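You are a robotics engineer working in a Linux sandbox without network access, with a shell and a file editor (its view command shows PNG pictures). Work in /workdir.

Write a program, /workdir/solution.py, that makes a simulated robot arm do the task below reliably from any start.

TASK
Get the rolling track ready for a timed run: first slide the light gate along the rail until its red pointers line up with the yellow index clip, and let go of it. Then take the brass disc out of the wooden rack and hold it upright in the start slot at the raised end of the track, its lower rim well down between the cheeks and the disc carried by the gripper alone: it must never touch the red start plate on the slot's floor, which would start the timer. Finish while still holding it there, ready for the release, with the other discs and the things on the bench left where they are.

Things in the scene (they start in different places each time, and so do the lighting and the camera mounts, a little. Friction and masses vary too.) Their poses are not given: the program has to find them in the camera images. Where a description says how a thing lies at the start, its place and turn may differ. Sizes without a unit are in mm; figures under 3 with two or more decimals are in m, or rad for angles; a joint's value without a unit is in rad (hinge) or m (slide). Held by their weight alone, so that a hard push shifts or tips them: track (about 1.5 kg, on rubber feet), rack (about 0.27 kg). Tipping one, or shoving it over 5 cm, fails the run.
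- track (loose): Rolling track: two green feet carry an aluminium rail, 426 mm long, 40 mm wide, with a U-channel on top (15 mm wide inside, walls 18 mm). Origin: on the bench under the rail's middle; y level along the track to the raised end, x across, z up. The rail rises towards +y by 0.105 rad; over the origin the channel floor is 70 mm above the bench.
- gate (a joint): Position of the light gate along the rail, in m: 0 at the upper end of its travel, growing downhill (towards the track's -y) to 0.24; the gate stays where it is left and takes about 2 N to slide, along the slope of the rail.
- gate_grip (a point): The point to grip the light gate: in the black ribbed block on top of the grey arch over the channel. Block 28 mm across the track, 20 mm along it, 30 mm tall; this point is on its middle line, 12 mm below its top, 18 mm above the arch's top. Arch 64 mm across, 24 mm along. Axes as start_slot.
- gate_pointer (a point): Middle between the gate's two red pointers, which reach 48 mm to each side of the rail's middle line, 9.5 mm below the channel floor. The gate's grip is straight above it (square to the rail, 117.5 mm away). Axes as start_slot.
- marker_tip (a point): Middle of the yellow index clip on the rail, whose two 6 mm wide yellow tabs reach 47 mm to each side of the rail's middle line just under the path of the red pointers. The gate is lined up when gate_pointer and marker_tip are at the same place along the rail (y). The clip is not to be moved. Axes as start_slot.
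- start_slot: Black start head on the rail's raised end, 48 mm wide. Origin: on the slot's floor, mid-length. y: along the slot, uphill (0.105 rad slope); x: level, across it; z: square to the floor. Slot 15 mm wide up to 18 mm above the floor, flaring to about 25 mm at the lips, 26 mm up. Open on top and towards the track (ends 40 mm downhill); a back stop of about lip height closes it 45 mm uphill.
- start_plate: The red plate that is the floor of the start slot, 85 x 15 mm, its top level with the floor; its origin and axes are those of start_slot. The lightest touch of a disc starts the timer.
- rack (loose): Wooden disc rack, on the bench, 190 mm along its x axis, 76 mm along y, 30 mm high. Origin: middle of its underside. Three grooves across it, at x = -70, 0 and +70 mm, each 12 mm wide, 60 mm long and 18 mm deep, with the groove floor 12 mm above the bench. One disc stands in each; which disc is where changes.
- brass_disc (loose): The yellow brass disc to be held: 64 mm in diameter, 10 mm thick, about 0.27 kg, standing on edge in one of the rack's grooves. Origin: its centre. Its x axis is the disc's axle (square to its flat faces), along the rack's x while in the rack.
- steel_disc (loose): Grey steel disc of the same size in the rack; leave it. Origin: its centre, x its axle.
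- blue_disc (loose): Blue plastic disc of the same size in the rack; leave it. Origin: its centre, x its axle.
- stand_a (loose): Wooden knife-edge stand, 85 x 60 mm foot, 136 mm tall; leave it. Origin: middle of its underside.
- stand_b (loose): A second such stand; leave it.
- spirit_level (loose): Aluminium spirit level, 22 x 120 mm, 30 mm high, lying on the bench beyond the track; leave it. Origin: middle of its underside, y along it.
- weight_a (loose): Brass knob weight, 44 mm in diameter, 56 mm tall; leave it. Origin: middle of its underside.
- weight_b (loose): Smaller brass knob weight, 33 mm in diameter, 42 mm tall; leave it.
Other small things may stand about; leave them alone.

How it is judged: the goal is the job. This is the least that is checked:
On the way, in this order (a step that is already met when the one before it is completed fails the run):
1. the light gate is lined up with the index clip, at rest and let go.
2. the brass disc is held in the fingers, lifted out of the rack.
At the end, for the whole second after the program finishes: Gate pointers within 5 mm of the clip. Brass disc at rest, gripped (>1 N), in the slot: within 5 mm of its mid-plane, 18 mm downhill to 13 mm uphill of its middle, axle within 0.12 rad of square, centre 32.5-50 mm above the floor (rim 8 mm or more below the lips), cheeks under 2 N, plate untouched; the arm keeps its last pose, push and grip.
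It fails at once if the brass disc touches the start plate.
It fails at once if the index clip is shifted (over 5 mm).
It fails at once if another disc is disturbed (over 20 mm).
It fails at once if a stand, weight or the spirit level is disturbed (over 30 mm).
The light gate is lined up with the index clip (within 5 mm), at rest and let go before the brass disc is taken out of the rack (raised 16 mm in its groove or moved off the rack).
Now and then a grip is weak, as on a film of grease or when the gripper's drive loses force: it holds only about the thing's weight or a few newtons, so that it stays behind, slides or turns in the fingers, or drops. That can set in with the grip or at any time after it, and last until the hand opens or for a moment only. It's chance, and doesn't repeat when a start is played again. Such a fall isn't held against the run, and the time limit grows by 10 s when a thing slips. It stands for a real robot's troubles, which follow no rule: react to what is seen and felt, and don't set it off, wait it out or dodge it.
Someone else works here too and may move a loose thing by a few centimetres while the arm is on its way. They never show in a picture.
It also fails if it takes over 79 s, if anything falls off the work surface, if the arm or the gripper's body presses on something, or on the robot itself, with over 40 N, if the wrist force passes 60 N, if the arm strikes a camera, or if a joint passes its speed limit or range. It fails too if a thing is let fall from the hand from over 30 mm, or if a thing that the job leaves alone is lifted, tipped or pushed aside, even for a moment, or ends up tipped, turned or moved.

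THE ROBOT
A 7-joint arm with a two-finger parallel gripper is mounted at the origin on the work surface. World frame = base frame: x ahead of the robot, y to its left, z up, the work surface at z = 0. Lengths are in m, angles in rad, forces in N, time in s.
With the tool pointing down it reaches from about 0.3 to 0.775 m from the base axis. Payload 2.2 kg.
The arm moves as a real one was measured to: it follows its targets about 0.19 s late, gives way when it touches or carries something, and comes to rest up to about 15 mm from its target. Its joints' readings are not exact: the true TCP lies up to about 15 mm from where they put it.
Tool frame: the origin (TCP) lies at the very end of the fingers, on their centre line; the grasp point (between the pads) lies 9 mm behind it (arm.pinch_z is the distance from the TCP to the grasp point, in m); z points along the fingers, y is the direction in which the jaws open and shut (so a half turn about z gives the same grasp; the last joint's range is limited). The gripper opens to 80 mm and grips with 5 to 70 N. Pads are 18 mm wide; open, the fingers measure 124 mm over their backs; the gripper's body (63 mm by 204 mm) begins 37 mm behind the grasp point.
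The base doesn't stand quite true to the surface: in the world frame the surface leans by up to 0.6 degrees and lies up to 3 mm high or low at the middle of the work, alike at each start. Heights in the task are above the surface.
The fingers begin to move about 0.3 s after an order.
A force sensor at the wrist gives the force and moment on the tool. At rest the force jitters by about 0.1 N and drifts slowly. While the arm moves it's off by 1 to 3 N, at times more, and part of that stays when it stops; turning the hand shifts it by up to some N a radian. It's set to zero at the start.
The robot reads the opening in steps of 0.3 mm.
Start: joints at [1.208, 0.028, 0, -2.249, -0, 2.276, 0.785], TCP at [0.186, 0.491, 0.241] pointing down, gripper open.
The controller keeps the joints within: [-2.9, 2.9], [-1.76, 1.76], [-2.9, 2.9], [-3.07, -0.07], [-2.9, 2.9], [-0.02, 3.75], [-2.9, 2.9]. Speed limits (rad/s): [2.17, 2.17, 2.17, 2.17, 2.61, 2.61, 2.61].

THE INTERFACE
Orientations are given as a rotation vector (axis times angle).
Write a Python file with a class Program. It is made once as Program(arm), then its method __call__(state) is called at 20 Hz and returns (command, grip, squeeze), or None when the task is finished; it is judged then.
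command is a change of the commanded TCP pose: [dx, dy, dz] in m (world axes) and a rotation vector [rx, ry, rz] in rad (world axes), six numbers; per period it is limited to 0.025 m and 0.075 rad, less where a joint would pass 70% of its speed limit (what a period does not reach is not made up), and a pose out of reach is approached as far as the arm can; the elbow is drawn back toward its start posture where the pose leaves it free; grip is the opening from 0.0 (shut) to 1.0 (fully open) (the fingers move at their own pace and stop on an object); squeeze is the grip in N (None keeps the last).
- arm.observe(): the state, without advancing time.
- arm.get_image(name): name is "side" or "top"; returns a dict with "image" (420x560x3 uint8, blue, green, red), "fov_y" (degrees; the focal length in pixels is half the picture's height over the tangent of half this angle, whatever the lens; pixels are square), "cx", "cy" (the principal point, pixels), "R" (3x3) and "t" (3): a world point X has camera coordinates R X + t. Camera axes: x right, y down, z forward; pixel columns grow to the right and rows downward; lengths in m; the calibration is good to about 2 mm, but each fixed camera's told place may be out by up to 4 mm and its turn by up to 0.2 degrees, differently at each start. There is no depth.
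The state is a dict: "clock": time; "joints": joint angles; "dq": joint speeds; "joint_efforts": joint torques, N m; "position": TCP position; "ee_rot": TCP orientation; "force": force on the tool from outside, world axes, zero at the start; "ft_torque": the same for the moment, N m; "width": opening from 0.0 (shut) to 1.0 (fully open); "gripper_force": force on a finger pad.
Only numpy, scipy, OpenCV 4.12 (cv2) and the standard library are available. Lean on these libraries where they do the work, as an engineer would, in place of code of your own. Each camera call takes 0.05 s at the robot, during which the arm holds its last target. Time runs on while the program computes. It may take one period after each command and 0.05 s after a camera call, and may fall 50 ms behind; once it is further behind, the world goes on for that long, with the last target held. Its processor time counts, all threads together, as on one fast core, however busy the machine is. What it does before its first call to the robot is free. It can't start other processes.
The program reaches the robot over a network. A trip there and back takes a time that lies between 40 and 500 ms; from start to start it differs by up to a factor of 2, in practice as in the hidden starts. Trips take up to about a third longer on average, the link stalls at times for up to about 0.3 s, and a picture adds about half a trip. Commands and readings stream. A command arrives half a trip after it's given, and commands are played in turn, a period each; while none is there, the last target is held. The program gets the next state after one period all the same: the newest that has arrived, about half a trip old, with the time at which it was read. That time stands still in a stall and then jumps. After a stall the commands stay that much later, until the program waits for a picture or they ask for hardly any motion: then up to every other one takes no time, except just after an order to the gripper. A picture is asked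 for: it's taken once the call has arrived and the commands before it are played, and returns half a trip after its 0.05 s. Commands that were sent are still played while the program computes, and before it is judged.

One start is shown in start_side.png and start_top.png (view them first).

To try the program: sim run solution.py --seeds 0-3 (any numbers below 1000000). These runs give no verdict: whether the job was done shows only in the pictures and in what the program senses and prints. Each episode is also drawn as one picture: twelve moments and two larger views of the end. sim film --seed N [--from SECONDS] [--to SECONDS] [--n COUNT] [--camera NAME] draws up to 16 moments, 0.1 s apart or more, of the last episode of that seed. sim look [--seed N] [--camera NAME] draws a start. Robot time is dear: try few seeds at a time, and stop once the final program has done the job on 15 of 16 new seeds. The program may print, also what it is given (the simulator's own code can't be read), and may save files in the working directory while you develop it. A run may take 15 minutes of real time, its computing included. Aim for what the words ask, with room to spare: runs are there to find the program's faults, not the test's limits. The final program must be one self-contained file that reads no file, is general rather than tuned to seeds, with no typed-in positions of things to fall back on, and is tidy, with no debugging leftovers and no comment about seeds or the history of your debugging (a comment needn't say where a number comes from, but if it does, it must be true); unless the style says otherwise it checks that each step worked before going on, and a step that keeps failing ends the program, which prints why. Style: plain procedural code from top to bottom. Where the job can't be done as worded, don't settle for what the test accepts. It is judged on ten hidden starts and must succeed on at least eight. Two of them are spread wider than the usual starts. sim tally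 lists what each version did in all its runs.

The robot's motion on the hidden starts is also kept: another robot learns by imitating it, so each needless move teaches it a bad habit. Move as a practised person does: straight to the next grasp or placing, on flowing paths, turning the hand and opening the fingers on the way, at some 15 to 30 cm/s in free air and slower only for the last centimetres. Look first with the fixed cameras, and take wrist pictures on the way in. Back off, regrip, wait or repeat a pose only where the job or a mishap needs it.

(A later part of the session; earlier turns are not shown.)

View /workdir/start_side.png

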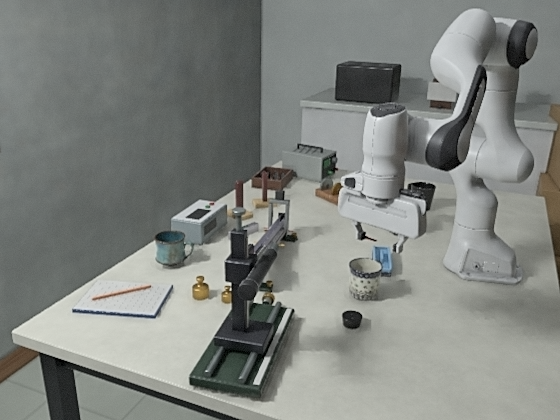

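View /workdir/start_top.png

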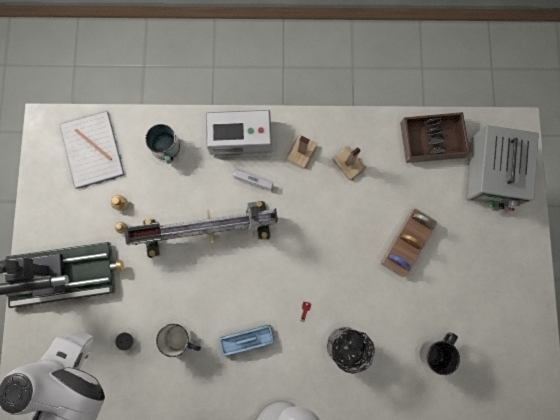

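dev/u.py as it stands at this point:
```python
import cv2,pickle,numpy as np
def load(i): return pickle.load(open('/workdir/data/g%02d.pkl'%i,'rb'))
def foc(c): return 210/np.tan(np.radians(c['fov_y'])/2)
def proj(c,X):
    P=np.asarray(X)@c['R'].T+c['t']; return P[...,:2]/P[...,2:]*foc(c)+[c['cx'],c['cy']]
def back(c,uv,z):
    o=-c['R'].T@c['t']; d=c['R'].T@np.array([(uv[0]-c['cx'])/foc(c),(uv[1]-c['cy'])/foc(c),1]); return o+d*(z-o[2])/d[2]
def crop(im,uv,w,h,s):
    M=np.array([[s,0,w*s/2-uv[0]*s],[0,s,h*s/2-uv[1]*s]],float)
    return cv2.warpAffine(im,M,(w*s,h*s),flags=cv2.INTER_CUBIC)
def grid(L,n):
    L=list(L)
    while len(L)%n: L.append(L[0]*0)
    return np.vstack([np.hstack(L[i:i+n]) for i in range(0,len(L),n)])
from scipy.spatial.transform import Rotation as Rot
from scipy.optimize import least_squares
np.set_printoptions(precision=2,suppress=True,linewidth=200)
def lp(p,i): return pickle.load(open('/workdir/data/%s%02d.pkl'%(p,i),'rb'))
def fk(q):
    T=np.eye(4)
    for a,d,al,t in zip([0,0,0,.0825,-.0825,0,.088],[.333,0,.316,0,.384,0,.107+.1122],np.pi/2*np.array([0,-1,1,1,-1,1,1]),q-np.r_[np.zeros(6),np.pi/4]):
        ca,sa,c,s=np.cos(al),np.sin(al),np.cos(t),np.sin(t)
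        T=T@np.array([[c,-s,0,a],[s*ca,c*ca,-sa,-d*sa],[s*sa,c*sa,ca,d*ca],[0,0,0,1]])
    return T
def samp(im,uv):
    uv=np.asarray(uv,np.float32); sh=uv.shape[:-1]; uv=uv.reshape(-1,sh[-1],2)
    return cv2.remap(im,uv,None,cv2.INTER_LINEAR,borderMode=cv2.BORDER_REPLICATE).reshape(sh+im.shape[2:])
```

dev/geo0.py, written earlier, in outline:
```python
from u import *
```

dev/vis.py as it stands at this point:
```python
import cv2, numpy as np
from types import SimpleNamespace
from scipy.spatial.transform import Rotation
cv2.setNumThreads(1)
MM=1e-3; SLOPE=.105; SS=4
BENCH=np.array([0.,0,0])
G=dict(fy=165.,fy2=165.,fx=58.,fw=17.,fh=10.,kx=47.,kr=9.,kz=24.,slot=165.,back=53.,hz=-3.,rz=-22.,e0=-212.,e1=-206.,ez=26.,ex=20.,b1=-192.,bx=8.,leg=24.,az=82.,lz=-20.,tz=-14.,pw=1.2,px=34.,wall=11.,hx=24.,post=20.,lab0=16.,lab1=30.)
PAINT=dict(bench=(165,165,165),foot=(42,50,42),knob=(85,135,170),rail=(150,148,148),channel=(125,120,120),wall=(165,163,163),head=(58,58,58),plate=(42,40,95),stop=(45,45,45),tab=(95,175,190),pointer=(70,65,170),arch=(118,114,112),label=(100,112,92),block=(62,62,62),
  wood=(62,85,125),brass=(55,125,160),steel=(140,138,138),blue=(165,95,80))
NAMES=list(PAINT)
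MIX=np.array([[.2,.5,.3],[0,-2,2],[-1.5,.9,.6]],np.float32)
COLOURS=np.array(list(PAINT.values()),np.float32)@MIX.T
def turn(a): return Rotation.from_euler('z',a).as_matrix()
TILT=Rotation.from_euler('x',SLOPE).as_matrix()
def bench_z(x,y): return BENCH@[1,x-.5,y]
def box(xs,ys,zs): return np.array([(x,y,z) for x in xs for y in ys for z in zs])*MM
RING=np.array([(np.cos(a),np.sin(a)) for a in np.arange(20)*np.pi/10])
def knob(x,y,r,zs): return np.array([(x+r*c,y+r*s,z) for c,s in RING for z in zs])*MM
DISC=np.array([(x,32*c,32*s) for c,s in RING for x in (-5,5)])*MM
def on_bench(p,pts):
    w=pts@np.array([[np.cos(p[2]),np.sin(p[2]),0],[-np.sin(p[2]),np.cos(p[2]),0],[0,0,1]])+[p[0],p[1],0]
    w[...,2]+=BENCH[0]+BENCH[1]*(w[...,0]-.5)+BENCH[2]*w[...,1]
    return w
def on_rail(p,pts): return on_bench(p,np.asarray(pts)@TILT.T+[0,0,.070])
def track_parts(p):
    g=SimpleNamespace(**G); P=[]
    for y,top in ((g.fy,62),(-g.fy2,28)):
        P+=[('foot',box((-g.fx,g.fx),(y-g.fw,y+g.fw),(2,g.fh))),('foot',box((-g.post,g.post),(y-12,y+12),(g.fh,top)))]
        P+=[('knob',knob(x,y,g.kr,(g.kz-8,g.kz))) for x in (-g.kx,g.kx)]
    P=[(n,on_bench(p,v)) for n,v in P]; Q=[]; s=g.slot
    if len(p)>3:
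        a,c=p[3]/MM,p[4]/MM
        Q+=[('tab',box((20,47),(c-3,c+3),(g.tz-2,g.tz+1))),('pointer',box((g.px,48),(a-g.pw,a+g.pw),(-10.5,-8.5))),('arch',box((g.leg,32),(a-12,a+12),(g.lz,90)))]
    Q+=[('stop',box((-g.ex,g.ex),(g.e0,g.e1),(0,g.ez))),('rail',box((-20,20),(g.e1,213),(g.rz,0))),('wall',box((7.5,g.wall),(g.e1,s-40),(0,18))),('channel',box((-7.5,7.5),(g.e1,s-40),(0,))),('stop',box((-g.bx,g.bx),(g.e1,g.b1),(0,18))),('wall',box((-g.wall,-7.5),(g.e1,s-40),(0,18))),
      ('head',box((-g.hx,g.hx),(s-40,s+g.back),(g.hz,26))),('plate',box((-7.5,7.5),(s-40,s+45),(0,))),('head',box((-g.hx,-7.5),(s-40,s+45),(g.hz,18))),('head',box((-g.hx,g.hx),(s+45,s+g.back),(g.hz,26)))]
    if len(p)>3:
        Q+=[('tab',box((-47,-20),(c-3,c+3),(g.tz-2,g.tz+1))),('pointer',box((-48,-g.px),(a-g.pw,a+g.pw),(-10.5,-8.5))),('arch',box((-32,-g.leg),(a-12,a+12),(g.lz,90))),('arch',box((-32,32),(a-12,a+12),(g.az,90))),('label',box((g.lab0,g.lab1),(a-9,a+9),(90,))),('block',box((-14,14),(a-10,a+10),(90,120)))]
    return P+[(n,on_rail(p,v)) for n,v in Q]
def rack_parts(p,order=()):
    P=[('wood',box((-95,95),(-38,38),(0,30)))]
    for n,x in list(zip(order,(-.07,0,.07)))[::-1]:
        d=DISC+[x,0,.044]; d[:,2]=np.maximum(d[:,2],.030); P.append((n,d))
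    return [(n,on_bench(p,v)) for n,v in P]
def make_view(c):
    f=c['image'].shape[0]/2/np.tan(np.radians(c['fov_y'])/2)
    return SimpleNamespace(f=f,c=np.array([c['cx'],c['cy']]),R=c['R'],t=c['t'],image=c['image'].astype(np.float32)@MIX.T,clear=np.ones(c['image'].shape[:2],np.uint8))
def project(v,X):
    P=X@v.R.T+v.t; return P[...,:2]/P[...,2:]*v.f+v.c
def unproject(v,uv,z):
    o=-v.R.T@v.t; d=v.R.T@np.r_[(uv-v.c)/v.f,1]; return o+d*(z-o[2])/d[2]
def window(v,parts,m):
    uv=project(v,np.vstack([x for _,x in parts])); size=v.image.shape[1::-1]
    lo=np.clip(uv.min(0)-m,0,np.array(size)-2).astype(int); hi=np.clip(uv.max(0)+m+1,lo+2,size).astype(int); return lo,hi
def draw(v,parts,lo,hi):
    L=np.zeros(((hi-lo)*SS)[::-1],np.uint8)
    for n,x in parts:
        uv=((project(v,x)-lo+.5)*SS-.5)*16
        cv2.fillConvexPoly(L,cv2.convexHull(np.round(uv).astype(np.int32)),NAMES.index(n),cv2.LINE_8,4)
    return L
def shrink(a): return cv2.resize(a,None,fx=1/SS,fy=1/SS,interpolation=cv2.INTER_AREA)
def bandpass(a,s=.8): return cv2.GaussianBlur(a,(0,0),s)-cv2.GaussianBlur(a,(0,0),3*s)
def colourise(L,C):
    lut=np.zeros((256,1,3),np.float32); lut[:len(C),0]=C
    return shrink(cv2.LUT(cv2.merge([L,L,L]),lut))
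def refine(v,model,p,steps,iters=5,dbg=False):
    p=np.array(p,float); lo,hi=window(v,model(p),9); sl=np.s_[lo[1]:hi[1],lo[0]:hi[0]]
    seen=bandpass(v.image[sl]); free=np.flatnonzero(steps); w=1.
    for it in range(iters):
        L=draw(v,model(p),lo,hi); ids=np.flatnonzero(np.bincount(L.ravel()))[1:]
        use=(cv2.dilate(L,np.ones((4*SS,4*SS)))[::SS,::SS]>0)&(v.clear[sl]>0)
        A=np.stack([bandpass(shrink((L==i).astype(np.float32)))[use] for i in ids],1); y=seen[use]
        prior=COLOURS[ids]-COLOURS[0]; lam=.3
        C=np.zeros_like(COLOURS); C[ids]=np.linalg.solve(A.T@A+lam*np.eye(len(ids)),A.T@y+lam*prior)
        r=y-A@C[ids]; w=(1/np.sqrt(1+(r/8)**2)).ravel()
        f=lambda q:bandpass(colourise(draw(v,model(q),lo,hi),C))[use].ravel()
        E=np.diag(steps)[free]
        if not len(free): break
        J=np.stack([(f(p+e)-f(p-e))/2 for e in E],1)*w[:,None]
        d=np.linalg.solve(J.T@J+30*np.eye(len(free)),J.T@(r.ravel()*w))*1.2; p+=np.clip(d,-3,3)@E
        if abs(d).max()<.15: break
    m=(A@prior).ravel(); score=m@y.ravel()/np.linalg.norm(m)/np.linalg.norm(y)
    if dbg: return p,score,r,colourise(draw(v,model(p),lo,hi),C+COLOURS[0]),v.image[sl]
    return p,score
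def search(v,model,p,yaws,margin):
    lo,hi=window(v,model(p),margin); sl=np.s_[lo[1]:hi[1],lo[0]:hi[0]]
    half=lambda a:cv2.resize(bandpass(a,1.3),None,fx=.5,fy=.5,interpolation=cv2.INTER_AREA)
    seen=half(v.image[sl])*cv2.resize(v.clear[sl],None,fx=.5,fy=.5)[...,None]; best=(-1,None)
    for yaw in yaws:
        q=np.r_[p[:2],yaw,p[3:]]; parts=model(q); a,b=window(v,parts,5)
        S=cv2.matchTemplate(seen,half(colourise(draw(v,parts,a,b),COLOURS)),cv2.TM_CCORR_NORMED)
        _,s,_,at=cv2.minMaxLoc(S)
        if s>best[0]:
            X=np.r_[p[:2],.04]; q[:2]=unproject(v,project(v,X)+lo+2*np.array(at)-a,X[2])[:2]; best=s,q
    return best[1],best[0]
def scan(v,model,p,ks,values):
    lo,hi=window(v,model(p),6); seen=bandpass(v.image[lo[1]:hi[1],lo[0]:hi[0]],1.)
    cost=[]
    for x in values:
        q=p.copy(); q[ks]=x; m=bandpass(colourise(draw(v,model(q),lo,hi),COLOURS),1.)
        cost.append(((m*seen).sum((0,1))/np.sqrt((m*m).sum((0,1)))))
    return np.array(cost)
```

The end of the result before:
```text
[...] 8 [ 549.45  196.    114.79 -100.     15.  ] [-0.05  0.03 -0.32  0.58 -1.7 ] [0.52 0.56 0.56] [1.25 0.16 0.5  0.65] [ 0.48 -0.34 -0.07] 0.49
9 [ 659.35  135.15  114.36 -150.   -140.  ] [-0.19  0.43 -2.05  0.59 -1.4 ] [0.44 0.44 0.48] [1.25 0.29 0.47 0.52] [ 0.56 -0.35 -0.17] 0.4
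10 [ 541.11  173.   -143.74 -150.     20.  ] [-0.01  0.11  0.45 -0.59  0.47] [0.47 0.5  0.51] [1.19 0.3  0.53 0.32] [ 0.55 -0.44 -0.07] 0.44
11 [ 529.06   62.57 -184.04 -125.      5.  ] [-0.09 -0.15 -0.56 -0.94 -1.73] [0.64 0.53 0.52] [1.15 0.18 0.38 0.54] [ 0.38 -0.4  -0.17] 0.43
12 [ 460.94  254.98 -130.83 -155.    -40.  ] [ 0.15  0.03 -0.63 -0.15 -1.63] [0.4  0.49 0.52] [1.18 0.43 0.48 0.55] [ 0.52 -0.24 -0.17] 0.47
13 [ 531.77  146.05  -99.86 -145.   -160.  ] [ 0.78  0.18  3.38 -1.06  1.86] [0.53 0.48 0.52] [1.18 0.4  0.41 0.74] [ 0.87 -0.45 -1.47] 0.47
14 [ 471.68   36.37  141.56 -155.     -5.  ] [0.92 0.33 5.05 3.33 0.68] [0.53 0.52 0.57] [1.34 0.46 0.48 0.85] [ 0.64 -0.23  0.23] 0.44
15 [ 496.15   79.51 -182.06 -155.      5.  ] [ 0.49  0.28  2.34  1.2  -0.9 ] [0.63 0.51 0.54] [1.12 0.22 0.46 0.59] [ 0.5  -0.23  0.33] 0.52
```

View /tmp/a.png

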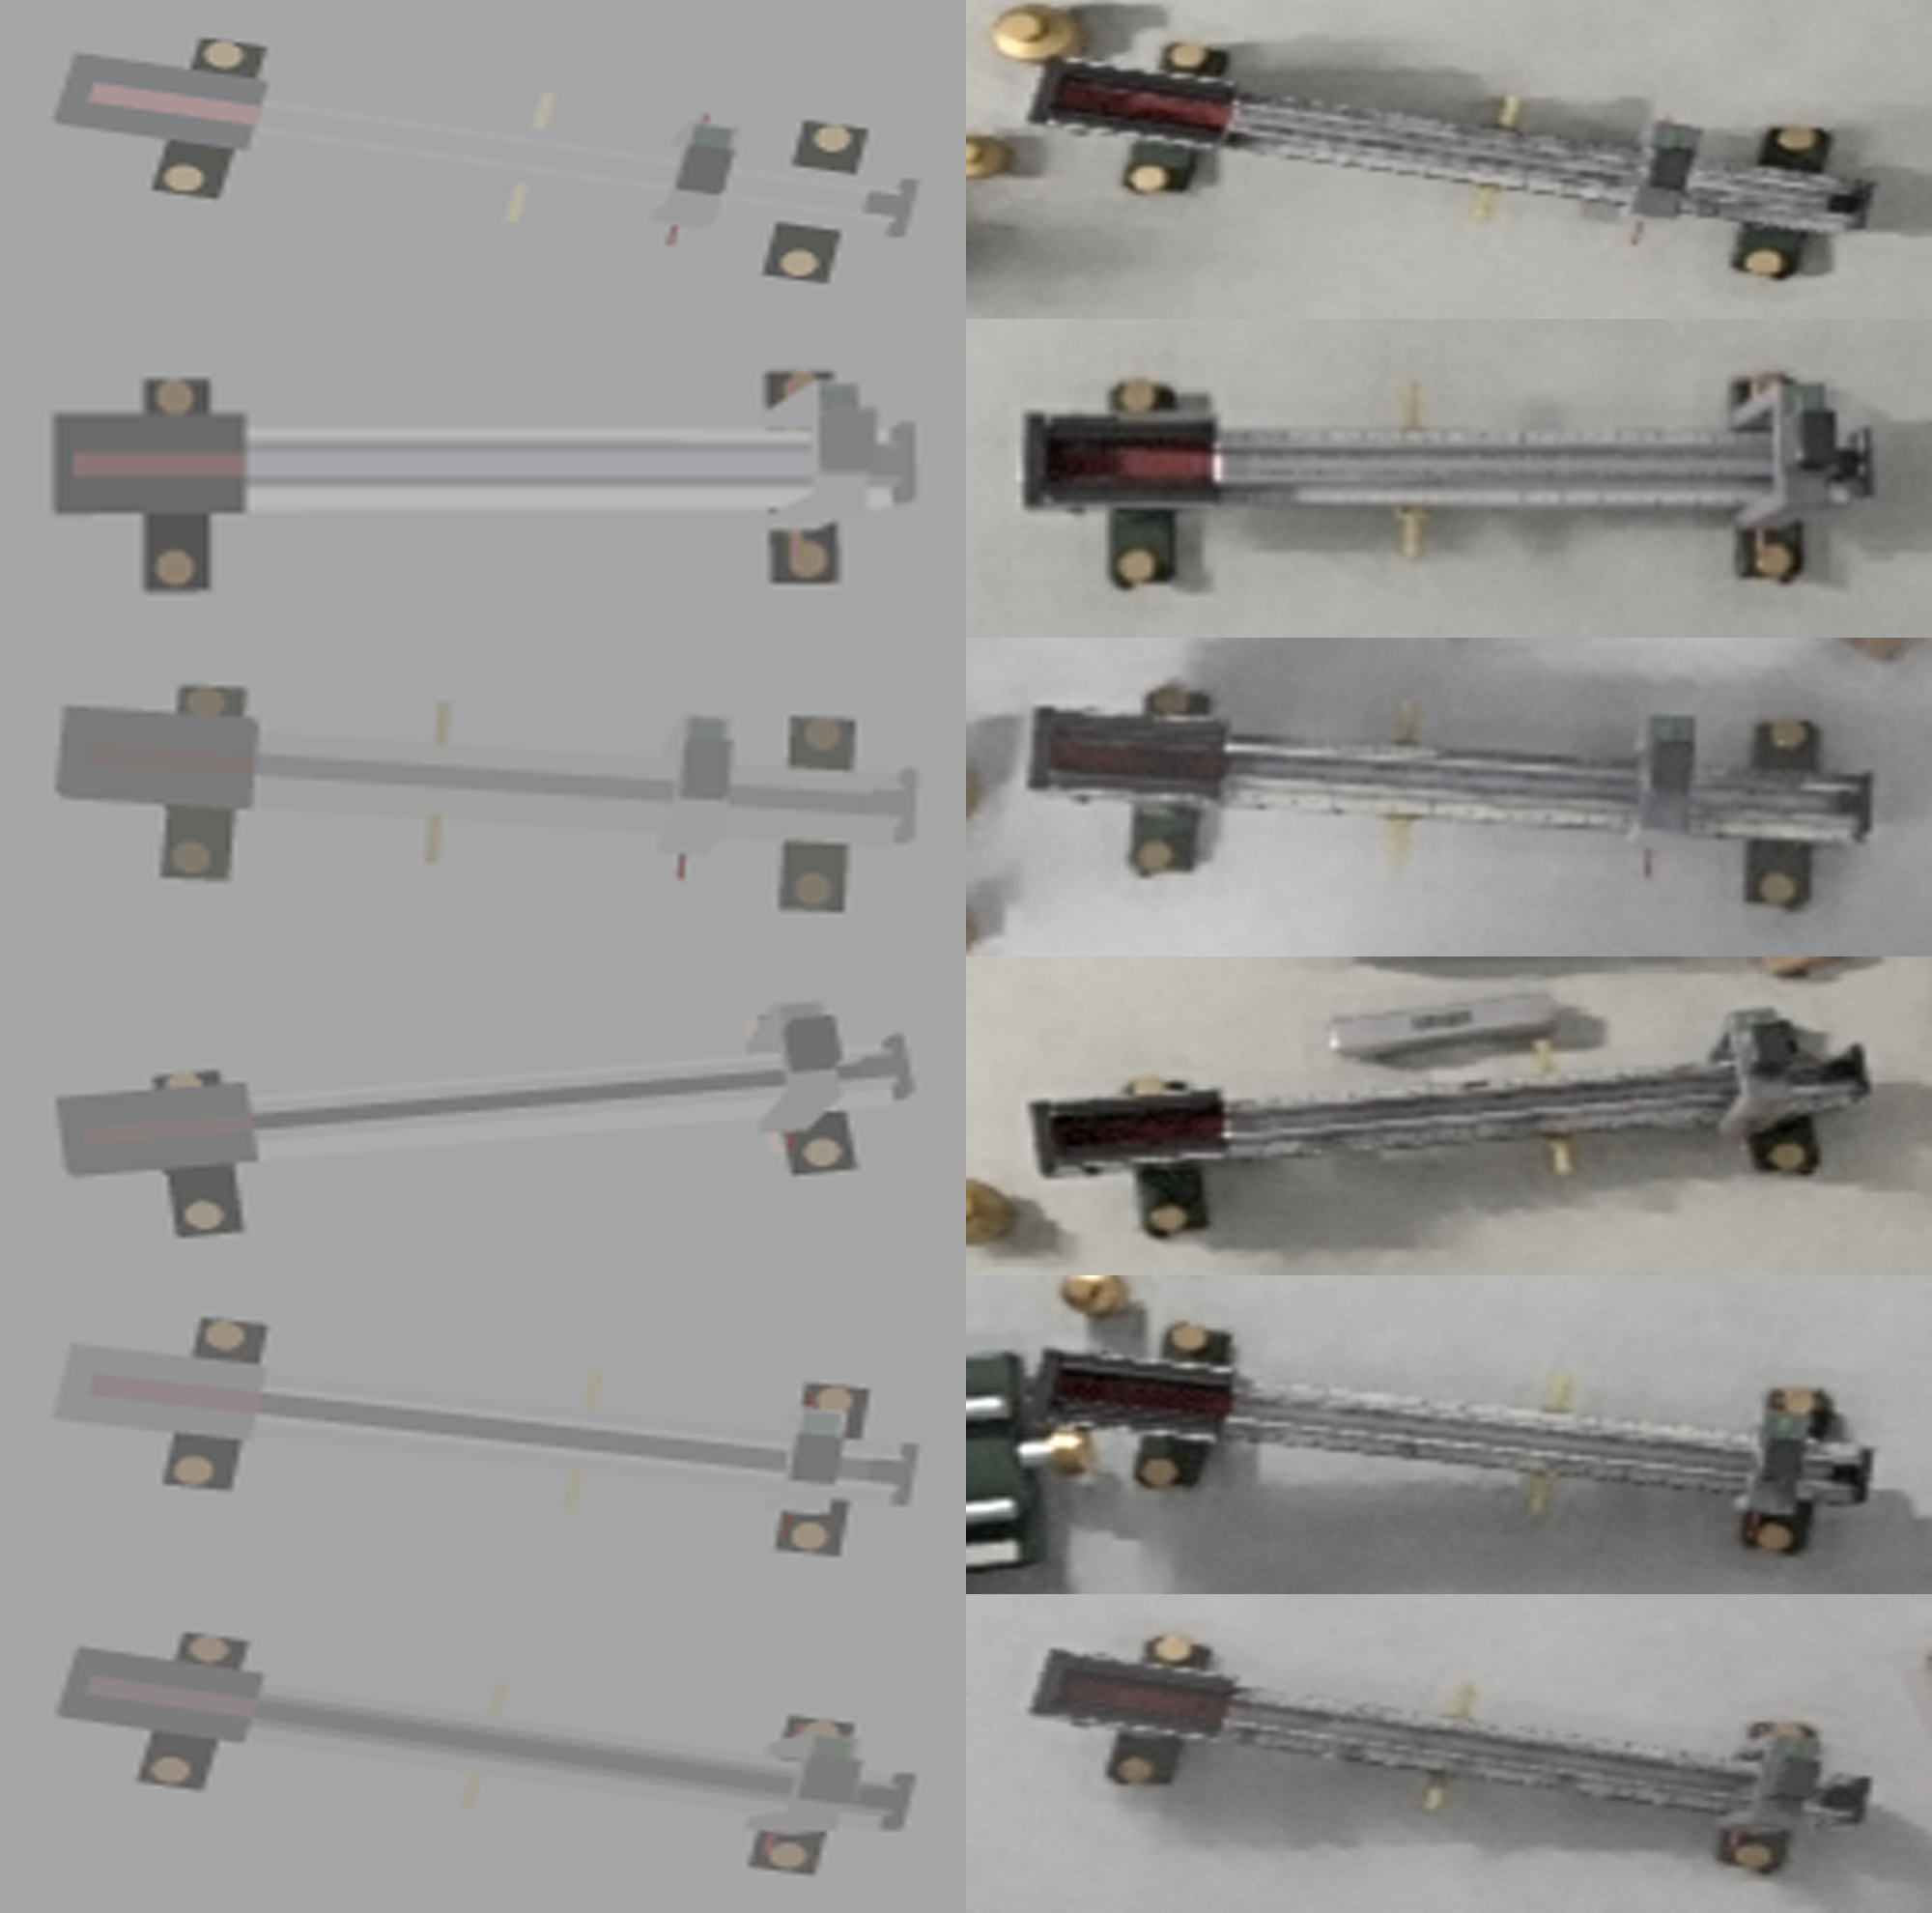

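```bash
cd /workdir; cat > dev/t2.py <<'E'
from u import *
import vis,time
from vis import *
d=load(0); v=make_view(d['top']); p=pickle.load(open('/tmp/tr.pkl','rb'))[0]
def T(n,f):
    t=time.process_time()
    for i in range(30): r=f()
    print(n,round((time.process_time()-t)/30*1e3,2)); return r
P=T('parts',lambda:track_parts(p)); lo,hi=window(v,P,9); L=T('draw',lambda:draw(v,P,lo,hi)); a=T('col',lambda:colourise(L,COLOURS)); T('bp',lambda:bandpass(a))
T('onehot',lambda:shrink((L==3).astype(np.float32))); T('onehot8',lambda:shrink(cv2.compare(L,3,cv2.CMP_EQ))); T('dil',lambda:cv2.dilate(L,np.ones((16,16)))); T('bc',lambda:np.bincount(L.ravel()))
L3=cv2.merge([L]*3); T('sh8',lambda:shrink(L3)); T('view',lambda:make_view(d['top']))
s=cv2.resize(v.image,None,fx=.5,fy=.5); t=cv2.resize(a,None,fx=.5,fy=.5); T('mt',lambda:cv2.matchTemplate(s,t,cv2.TM_CCORR)); T('mtn',lambda:cv2.matchTemplate(s,t,cv2.TM_CCORR_NORMED))
s1=s[...,0].copy();t1=t[...,0].copy();T('mt1',lambda:cv2.matchTemplate(s1,t1,cv2.TM_CCORR))
# mean ortho view
from geo0 import ortho
tr=pickle.load(open('/tmp/tr.pkl','rb'))
A=[np.mean([ortho(load(i)['top'],tr[i],z,sl,4,480,150) for i in range(16)],0) for z,sl in ((.022,0),(.07,.105),(.096,.105))]
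im=np.vstack(A).astype(np.uint8)
for t in range(-230,231,10): 
  for k in range(3): cv2.line(im,(960-t*4,k*600),(960-t*4,k*600+(30 if t%50==0 else 12)),(0,0,255))
for t in range(-70,71,10):
  for k in range(3): cv2.line(im,(0,k*600+300+t*4),(30 if t%50==0 else 12,k*600+300+t*4),(0,0,255))
cv2.imwrite('/tmp/a.png',im)
E
OMP_NUM_THREADS=1 python3 dev/t2.py
cat > dev/cpu.py <<'E'
import time,cv2,numpy as np
class Program:
    def __init__(s,arm): s.arm=arm; s.n=0
    def __call__(s,st):
        s.n+=1
        if s.n in(1,15,30): print(st['clock'])
        if s.n==15:
            a=np.random.rand(400,400).astype(np.float32); t=time.process_time()
            while time.process_time()-t<1: cv2.GaussianBlur(a,(0,0),3)
        return None if s.n==30 else (np.zeros(6),1.,None)
E
sim run dev/cpu.py --seeds 0
```

View /tmp/a.png

```text
parts 2.27
draw 1.68
col 2.77
bp 0.64
onehot 0.35
onehot8 4.35
dil 0.27
bc 1.26
sh8 0.81
view 4.27
mt 53.46
mtn 54.41
mt1 1.69
seed 0: ran (2.98 s, 0.17 s of it while the program computed)
  peaks (forces smoothed over 0.04 s; joint_speed as a share of its limit): {'wrist_N': 0.03, 'joint_speed': 0.0}
  printed:
    0.0
    0.6417
    1.5667
seed 0 drawn, picture: /workdir/pics/film_24_0.png
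1 run
```

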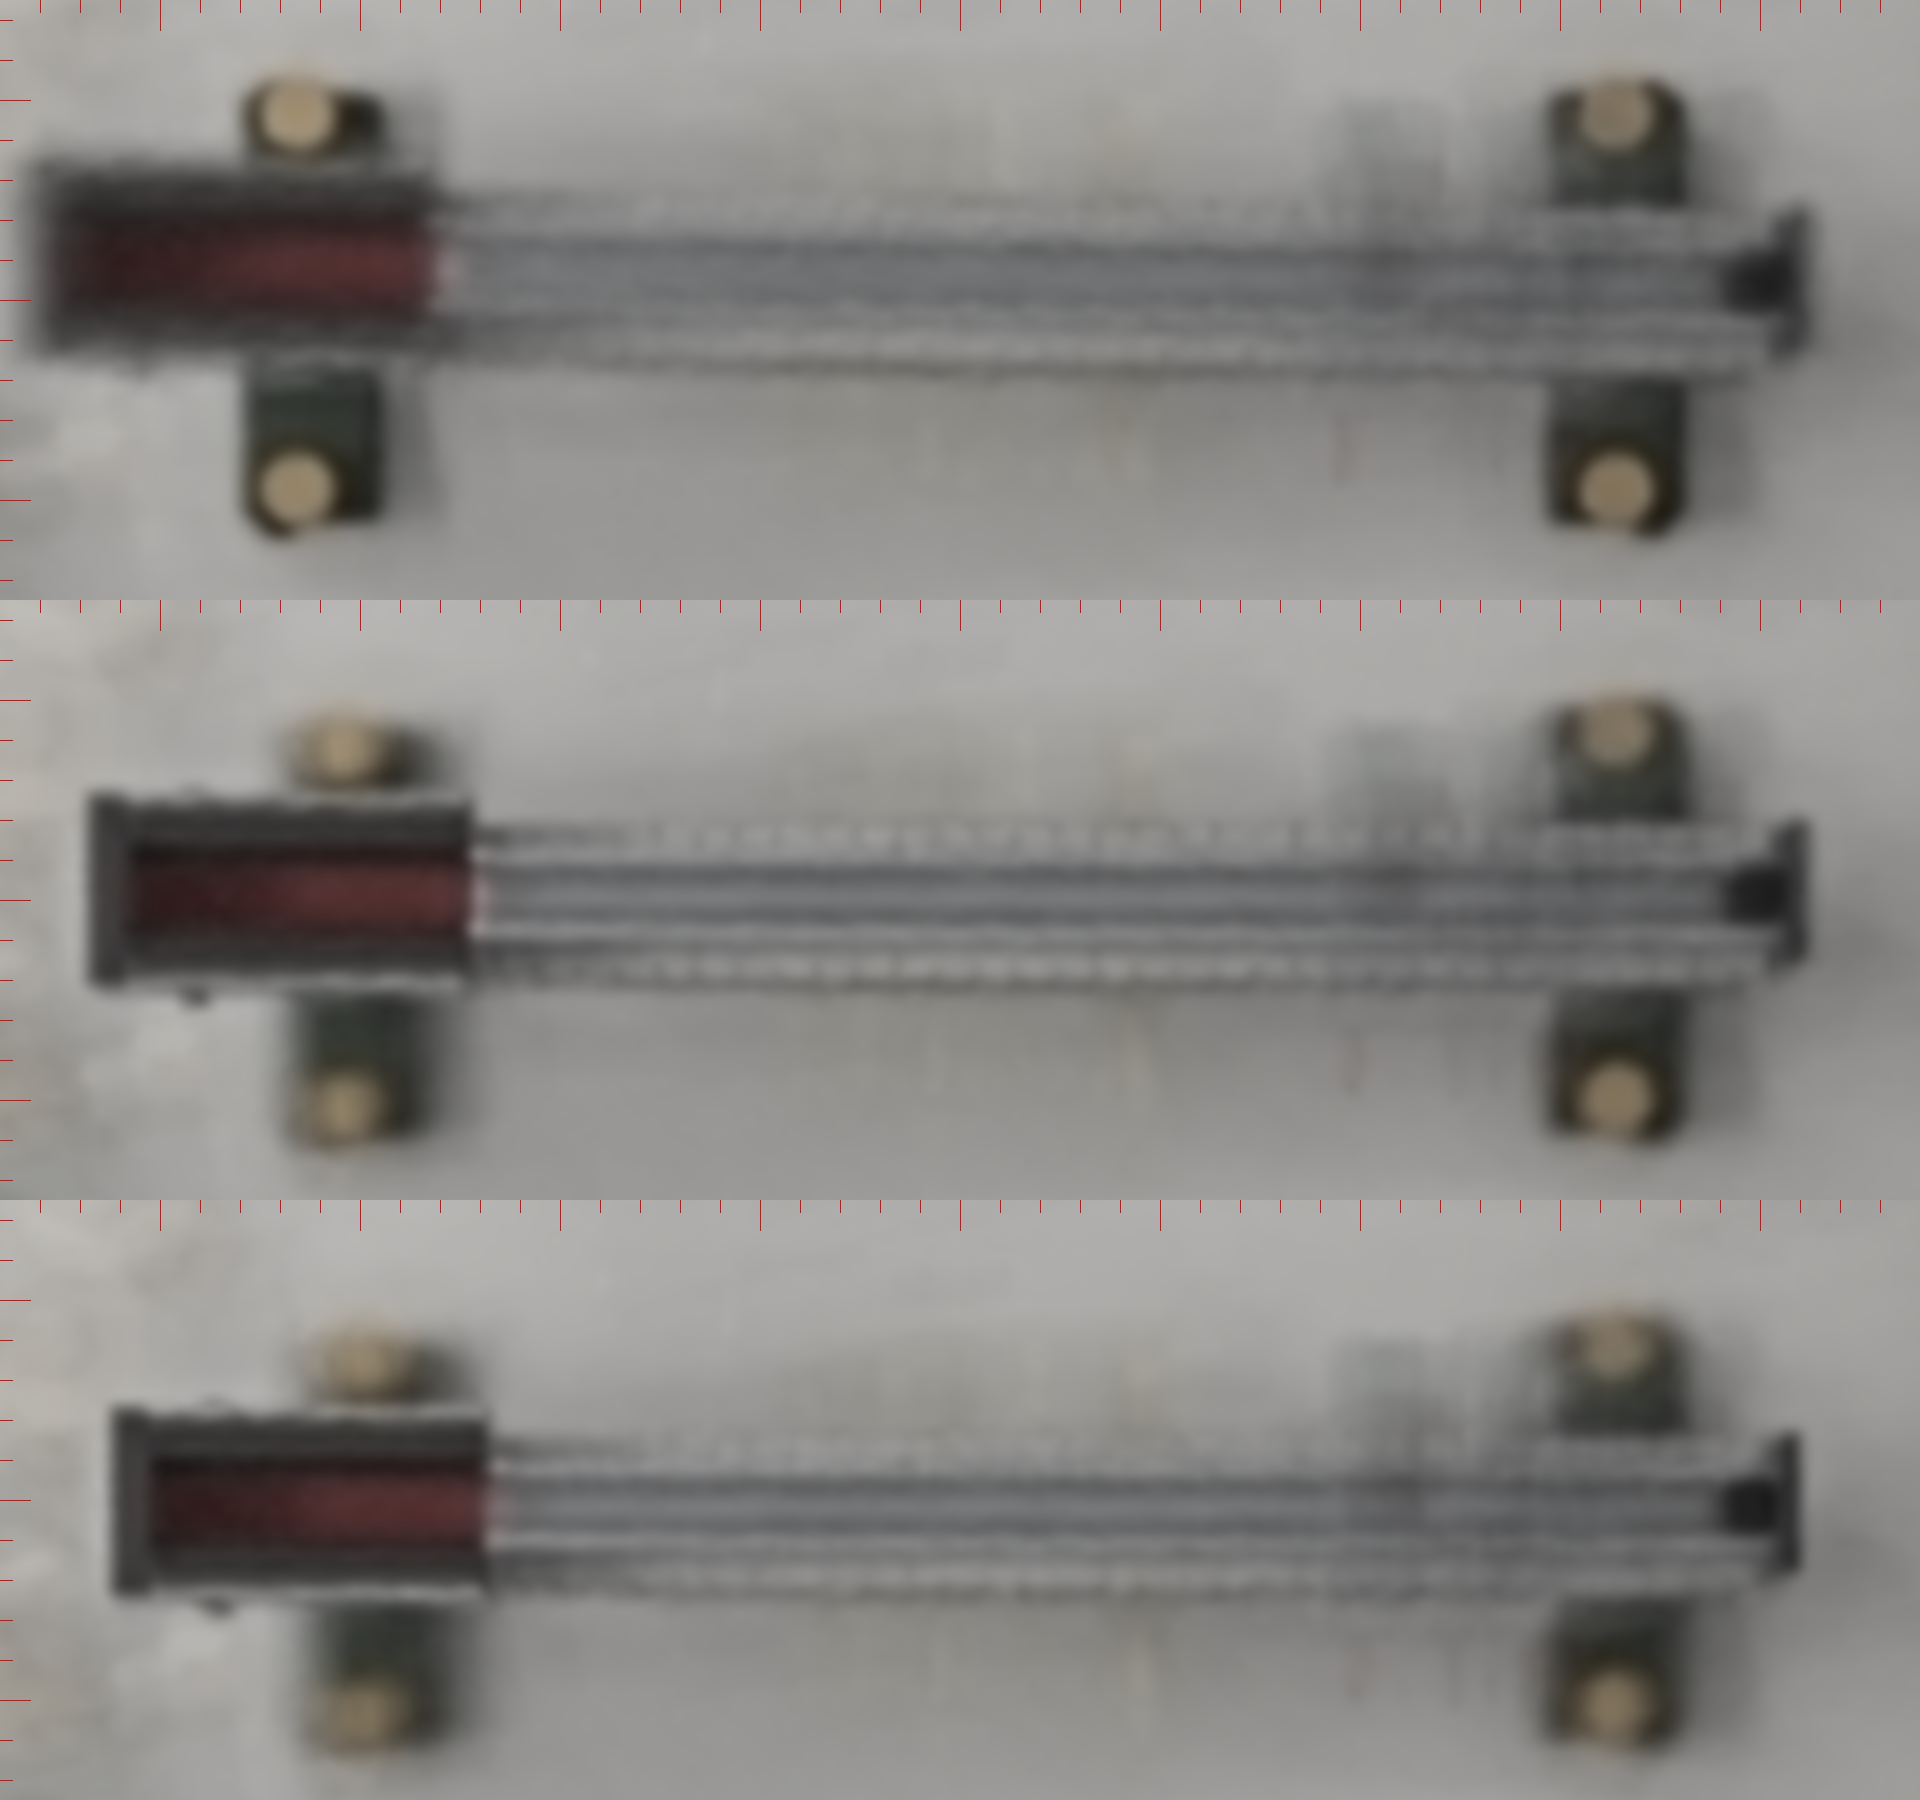

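```bash
cd /workdir; python3 - <<'E'
s=open('dev/vis.py').read()
s=s.replace("hx=24.,","hx=24.,tr=22.,tz2=26.,")
s=s.replace("head=(58,58,58),","head=(58,58,58),trim=(150,150,150),")
s=s.replace("('head',box((-g.hx,g.hx),(s+45,s+g.back),(g.hz,26)))]","('trim',box((g.tr,g.hx),(s-40,s+45),(g.tz2,))),('trim',box((-g.hx,-g.tr),(s-40,s+45),(g.tz2,))),('head',box((-g.hx,g.hx),(s+45,s+g.back),(g.hz,26)))]")
s=s.replace("fx=58.","fx=55.").replace("slot=165.","slot=161.").replace("kz=24.","kz=22.")
s=s.replace("""        S=cv2.matchTemplate(seen,half(colourise(draw(v,parts,a,b),COLOURS)),cv2.TM_CCORR_NORMED)
""","""        m=half(colourise(draw(v,parts,a,b),COLOURS)); cc=lambda a,b:cv2.matchTemplate(a,b,cv2.TM_CCORR)
        S=sum(cc(a,b) for a,b in zip(cv2.split(seen),cv2.split(m)))
        S/=np.sqrt((np.maximum(cc((seen**2).sum(2),(cv2.dilate(abs(m).sum(2),np.ones((2,2)))>3).astype(np.float32)),0)+1e3)*(m*m).sum())
""")
s=s.replace("MIX=np.array([[.2,.5,.3],[0,-2,2],[-1.5,.9,.6]],np.float32)","MIX=np.array([[.114,.587,.299],[0,-2,2],[-1.6,1,.6]],np.float32)")
open('dev/vis.py','w').write(s)
E
cat > dev/t3.py <<'E'
from u import *
import vis,time
from vis import *
from multiprocessing import Pool
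tr=pickle.load(open('/tmp/tr.pkl','rb'))
for i in (3,9,13):
    v=make_view(load(i)['top']); vals=np.arange(-.07,.11,.004); p=tr[i]; p[4]=vals[scan(v,track_parts,p,[4],vals)[:,2].argmax()]
keys=[k for k in G]; G0=dict(G)
def job(a):
    i,p,o,g=a; G.update(g); d=load(i); H=0;b=0;sc=[]
    for n in ('top','side'):
        v=make_view(d[n])
        if n=='top': p,s=refine(v,track_parts,p,[.001,.001,.005,.001,.001],5); model=track_parts; q=p; st=[.001,.001,.005,.001,.001]
        else:
            model=lambda o:[(n,x+o@v.R[:2]) for n,x in track_parts(p)]; o,s=refine(v,model,o,[.0015,.0015],8); q=o; st=[.0015,.0015]
        sc.append(s)
        lo,hi=window(v,model(q),9); sl=np.s_[lo[1]:hi[1],lo[0]:hi[0]]; L=draw(v,model(q),lo,hi); ids=np.unique(L)[1:]
        use=cv2.dilate(L,np.ones((16,16)))[::4,::4]>0; y=bandpass(v.image[sl])[use]
        A=np.stack([bandpass(shrink((L==k).astype(np.float32)))[use] for k in ids],1); C=np.zeros_like(COLOURS)
        C[ids]=np.linalg.solve(A.T@A+.3*np.eye(len(ids)),A.T@y+.3*(COLOURS[ids]-COLOURS[0])); r=(y-A@C[ids]).ravel(); w=1/np.sqrt(1+(r/8)**2)
        if n=='top': Ct=C
        f=lambda q:bandpass(colourise(draw(v,model(q),lo,hi),C))[use].ravel()
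        J=[]
        for k in keys:
            G[k]+=1;a=f(q);G[k]-=2;c=f(q);G[k]+=1;J.append((a-c)/2)
        J=np.array(J).T*w[:,None]; N=np.array([f(q+e)-f(q-e) for e in np.diag(st)]).T*w[:,None]
        J-=N@np.linalg.lstsq(N,J,rcond=None)[0]; H=H+J.T@J; b=b+J.T@(r*w)
    return p,o,H,b,sc,Ct
off={i:np.zeros(2) for i in tr}
with Pool(4) as P:
  for it in range(9):
    R=P.map(job,[(i,tr[i],off[i],dict(G)) for i in tr])
    for i,r in zip(tr,R): tr[i],off[i]=r[:2]
    d=np.linalg.solve(sum(r[2] for r in R)+300*np.eye(len(keys)),sum(r[3] for r in R))
    for k,x in zip(keys,np.clip(d*1.3,-2,2)): G[k]+=x
    print(np.mean([r[4] for r in R],0))
print({k:round(float(x),1) for k,x in G.items()})
print(np.array([off[i] for i in tr]).T*1e3)
for n,c in zip(NAMES,(np.mean([r[5] for r in R],0)+COLOURS[0])@np.linalg.inv(MIX).T): print(n,c.round())
pickle.dump(tr,open('/tmp/tr.pkl','wb')); ims=[]
for i in (0,2,9,11,13,14):
    v=make_view(load(i)['side']); _,_,r,a,b=refine(v,lambda o:[(n,x+o@v.R[:2]) for n,x in track_parts(tr[i])],off[i],[.001,.001],2,True)
    ims+=[cv2.resize(np.clip(x@np.linalg.inv(MIX).T,0,255).astype(np.uint8),(480,480),interpolation=cv2.INTER_CUBIC) for x in (a,b)]
cv2.imwrite('/tmp/a.png',grid(ims,4))
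E
time OMP_NUM_THREADS=1 python3 dev/t3.py
```

View /tmp/a.png

```text
[0.6  0.39]
[0.63 0.41]
[0.64 0.42]
[0.64 0.42]
[0.64 0.42]
[0.64 0.42]
[0.64 0.42]
[0.65 0.42]
[0.64 0.42]
{'fy': 164.7, 'fy2': 164.5, 'fx': 54.4, 'fw': 17.2, 'fh': 9.9, 'kx': 46.7, 'kr': 8.3, 'kz': 26.1, 'slot': 162.5, 'back': 51.8, 'hz': -1.1, 'rz': -21.4, 'e0': -206.1, 'e1': -202.5, 'ez': 28.0, 'ex': 16.5, 'b1': -190.9, 'bx': 7.3, 'leg': 23.2, 'az': 80.0, 'lz': -10.8, 'tz': -16.4, 'pw': 0.4, 'px': 32.9, 'wall': 10.5, 'hx': 23.2, 'tr': 21.4, 'tz2': 25.6, 'post': 19.2, 'lab0': 15.6, 'lab1': 30.7}
[[ 4.95  1.37 -3.46  0.41 -6.27 -0.8  -2.5  -5.74  3.02  3.7  -1.99 -9.67 -3.53  3.75 -3.45  1.78]
 [ 8.65  2.79  5.71 -0.24  8.23  5.5   1.46  4.54  1.44  2.26  9.09  1.55  3.13  4.35  0.55  4.58]]
bench [165. 165. 165.]
foot [81. 84. 85.]
knob [134. 151. 162.]
rail [157. 157. 157.]
channel [136. 134. 133.]
wall [147. 145. 145.]
head [84. 83. 83.]
trim [179. 180. 177.]
plate [ 87.  86. 102.]
stop [84. 83. 82.]
tab [146. 160. 163.]
pointer [108. 107. 135.]
arch [148. 146. 147.]
label [116. 119. 114.]
block [107. 107. 107.]
wood [165. 165. 165.]
brass [165. 165. 165.]
steel [165. 165. 165.]
blue [165. 165. 165.]

real	0m56.155s
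user	3m18.229s
sys	0m1.635s
```

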